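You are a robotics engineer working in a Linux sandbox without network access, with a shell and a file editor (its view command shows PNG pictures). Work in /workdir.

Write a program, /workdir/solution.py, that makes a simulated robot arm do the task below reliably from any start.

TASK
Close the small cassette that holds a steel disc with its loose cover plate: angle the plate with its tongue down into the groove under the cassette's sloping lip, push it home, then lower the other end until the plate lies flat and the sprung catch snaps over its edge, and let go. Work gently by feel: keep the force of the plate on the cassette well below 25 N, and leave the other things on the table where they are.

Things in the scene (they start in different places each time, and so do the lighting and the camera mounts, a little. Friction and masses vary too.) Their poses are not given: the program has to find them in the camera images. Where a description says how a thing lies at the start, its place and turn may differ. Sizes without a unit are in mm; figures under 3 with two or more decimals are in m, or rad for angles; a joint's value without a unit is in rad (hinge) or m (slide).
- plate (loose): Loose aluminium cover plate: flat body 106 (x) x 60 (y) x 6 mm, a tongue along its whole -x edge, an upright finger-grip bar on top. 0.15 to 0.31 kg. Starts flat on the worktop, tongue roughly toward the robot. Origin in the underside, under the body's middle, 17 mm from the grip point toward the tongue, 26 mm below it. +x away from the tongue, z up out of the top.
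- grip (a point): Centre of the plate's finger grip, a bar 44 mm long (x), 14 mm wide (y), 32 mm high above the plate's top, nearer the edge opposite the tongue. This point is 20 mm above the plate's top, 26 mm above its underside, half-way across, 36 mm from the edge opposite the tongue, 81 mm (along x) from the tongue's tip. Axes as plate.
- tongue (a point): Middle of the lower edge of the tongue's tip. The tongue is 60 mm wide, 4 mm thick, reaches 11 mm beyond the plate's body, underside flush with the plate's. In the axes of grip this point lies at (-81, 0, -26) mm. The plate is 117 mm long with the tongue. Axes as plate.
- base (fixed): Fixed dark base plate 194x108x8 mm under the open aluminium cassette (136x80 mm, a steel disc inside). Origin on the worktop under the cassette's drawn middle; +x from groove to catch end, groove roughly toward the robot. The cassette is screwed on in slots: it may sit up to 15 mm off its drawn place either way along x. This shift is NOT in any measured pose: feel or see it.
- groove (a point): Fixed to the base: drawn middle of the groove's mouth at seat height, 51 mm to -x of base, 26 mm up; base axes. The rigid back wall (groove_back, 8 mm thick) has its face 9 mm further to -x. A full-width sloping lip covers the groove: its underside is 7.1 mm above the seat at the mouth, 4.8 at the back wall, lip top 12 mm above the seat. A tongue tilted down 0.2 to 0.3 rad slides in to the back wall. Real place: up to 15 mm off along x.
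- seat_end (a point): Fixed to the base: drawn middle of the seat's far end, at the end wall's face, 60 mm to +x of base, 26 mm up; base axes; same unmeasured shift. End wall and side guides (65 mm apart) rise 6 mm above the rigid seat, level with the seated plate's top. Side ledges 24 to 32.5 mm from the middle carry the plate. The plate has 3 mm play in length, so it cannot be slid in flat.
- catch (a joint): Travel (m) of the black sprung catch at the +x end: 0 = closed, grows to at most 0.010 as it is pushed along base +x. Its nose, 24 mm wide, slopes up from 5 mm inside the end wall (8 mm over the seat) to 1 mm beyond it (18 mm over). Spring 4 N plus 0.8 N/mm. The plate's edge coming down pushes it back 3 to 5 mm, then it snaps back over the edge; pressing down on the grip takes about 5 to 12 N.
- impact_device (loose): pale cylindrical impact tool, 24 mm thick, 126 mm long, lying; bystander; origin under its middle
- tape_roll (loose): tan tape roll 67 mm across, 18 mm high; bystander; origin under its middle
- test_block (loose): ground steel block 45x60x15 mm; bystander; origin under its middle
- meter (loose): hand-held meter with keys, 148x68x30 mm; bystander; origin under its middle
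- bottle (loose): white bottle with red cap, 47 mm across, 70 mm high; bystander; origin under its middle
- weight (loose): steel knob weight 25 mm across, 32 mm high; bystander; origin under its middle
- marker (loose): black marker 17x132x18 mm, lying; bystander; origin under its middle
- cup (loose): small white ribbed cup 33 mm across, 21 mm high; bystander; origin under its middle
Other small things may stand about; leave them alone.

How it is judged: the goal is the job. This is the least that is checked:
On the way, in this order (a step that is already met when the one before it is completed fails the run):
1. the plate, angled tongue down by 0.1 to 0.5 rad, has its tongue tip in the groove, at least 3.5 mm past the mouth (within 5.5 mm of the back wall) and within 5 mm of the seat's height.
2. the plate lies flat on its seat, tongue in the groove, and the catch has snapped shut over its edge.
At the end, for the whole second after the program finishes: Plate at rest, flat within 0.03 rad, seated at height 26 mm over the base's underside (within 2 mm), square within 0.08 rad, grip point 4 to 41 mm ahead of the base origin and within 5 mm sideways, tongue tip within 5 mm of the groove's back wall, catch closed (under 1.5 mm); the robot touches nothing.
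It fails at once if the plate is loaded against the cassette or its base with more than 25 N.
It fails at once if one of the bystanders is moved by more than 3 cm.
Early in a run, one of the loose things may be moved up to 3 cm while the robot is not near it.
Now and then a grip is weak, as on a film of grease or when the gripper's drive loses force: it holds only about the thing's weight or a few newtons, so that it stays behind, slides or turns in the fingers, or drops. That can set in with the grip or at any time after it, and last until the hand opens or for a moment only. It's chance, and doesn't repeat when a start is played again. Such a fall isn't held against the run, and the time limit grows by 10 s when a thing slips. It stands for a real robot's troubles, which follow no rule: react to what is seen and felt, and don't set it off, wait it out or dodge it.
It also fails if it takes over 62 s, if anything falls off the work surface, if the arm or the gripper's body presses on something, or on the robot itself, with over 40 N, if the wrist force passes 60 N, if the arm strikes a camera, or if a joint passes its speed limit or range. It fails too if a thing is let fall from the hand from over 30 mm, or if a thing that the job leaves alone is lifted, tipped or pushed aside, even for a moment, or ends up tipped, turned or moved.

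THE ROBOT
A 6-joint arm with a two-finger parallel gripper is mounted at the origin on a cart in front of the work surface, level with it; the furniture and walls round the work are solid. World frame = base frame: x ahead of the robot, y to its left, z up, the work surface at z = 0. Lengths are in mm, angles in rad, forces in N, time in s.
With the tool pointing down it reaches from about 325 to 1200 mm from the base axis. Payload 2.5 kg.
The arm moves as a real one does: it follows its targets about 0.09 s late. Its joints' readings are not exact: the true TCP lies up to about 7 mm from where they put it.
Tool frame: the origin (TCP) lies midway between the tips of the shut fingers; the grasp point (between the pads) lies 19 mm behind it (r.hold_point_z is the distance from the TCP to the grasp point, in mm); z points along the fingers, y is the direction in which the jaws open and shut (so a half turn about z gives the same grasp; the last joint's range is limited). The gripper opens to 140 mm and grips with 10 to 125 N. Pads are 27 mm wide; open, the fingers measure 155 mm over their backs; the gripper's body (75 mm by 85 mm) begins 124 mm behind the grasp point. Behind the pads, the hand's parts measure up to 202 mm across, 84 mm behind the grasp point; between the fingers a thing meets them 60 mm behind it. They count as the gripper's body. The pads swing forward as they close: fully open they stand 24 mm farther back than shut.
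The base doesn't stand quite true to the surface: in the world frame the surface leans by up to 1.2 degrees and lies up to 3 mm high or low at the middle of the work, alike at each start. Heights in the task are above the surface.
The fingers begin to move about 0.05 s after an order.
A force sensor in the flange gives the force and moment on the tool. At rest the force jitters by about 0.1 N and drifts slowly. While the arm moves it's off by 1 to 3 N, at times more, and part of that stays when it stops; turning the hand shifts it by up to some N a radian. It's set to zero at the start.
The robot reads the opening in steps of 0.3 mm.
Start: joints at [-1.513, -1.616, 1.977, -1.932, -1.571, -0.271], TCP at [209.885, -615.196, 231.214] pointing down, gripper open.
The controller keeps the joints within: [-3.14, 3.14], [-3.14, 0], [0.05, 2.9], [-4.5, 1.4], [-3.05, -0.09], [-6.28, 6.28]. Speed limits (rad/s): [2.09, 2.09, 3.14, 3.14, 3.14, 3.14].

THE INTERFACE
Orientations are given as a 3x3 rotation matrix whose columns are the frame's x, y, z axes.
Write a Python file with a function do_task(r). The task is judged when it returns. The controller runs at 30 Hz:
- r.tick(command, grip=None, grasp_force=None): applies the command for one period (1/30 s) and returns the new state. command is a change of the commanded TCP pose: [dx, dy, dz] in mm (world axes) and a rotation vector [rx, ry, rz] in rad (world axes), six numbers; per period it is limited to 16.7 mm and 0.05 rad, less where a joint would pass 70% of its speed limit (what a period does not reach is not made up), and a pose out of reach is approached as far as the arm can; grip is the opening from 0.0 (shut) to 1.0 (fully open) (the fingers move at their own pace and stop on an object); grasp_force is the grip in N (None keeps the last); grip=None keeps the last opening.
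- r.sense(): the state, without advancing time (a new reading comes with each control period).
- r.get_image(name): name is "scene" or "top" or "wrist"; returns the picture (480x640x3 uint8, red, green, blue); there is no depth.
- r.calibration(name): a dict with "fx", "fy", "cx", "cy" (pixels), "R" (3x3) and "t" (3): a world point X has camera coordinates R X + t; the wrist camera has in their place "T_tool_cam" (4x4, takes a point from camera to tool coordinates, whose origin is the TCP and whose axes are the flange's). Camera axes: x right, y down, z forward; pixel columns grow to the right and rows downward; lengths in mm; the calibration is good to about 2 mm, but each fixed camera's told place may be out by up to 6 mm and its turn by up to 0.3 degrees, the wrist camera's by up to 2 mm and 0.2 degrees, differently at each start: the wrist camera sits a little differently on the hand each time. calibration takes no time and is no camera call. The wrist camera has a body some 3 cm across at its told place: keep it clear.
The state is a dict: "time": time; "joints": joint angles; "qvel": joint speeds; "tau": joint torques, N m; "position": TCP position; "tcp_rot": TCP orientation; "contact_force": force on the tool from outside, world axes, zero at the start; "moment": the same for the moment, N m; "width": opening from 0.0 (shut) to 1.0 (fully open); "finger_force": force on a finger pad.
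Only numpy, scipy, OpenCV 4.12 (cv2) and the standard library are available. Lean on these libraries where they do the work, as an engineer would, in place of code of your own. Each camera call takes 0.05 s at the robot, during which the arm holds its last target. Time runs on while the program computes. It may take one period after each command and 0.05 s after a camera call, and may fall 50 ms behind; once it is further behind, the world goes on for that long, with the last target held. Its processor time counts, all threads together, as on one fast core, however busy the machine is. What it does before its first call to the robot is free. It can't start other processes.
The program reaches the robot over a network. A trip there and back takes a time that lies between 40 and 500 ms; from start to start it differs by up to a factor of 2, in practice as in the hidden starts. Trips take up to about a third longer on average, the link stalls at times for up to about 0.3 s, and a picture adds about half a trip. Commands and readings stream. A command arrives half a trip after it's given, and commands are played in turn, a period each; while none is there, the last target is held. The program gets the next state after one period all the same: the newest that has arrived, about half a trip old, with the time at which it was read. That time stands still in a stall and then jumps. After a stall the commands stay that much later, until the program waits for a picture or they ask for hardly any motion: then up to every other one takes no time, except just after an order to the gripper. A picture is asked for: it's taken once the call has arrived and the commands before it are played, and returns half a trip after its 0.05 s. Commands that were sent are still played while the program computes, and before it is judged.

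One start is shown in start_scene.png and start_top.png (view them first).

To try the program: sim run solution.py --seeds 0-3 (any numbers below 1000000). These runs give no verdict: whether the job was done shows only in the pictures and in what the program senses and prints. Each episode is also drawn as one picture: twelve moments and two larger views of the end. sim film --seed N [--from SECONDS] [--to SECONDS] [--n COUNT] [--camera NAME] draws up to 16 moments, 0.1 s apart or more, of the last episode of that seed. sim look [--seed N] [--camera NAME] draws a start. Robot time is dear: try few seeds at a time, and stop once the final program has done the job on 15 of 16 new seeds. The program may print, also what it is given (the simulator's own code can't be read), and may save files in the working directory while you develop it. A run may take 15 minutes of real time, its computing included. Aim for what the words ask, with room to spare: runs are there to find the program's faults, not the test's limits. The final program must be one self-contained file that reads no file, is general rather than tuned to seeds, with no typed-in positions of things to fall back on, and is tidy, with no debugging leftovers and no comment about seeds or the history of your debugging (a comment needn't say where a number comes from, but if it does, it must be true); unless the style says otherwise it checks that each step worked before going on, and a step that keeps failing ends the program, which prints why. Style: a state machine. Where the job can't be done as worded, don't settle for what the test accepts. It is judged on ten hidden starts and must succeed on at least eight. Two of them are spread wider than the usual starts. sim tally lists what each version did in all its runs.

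View /workdir/start_scene.png

View /workdir/start_top.png

```bash
cd /workdir; ls -la; sim --help; sim run --help; sim look --help; sim film --help; nproc; python3 -c "import cv2, scipy; print(cv2.__version__, scipy.__version__)"
```

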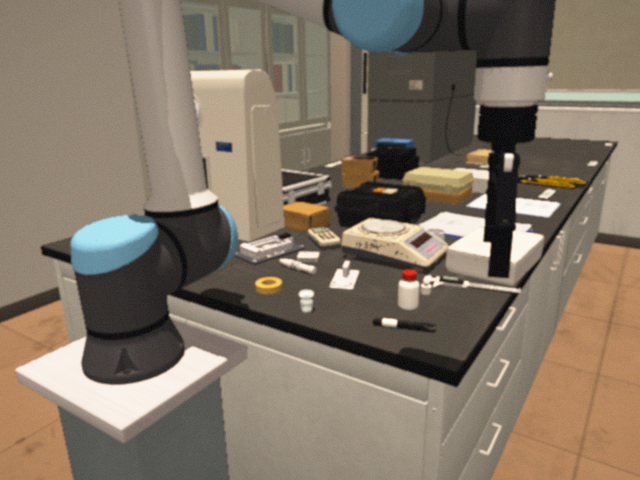

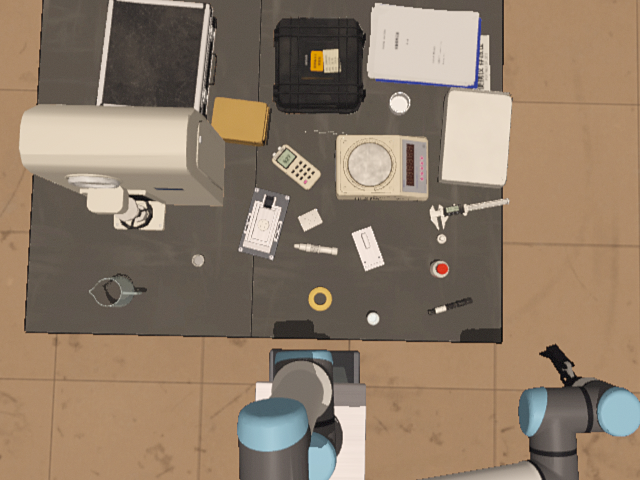

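```text
total 916
drwxr-xr-x  3 agent agent   4096 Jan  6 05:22 .
drwxr-xr-x 23 root  root    4096 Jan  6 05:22 ..
drwxr-xr-x  2 agent agent   4096 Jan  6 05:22 pics
-rw-r--r--  1 agent agent 500478 Jan  1  1970 start_scene.png
-rw-r--r--  1 agent agent 421472 Jan  1  1970 start_top.png
usage: sim [-h] {run,look,film,tally} ...

positional arguments:
  {run,look,film,tally}

options:
  -h, --help            show this help message and exit
usage: sim run [-h] [--seeds SEEDS] [--film] program

positional arguments:
  program

options:
  -h, --help     show this help message and exit
  --seeds SEEDS
  --film
usage: sim look [-h] [--seed SEED] [--camera CAMERA]

options:
  -h, --help       show this help message and exit
  --seed SEED
  --camera CAMERA
usage: sim film [-h] [--seed SEED] [--from START] [--to STOP] [--n N]
                [--camera CAMERA]

options:
  -h, --help       show this help message and exit
  --seed SEED
  --from START
  --to STOP
  --n N
  --camera CAMERA
4
4.12.0 1.16.1
```

```bash
cd /workdir; for s in 0 1 2 3 4 5 6 7; do sim look --seed $s --camera top; done; sim look --seed 0 --camera wrist; ls -la pics
```

```text
picture: /workdir/pics/look_1.png
picture: /workdir/pics/look_2.png
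picture: /workdir/pics/look_3.png
picture: /workdir/pics/look_4.png
picture: /workdir/pics/look_5.png
picture: /workdir/pics/look_6.png
picture: /workdir/pics/look_7.png
picture: /workdir/pics/look_8.png
picture: /workdir/pics/look_9.png
total 3792
drwxr-xr-x 2 agent agent   4096 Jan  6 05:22 .
drwxr-xr-x 3 agent agent   4096 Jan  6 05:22 ..
-rw-r--r-- 1 agent agent 418647 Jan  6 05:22 look_1.png
-rw-r--r-- 1 agent agent 422774 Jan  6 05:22 look_2.png
-rw-r--r-- 1 agent agent 422449 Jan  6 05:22 look_3.png
-rw-r--r-- 1 agent agent 420072 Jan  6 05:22 look_4.png
-rw-r--r-- 1 agent agent 421486 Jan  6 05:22 look_5.png
-rw-r--r-- 1 agent agent 422393 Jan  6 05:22 look_6.png
-rw-r--r-- 1 agent agent 422327 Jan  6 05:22 look_7.png
-rw-r--r-- 1 agent agent 427351 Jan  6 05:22 look_8.png
-rw-r--r-- 1 agent agent 471078 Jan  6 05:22 look_9.png
```

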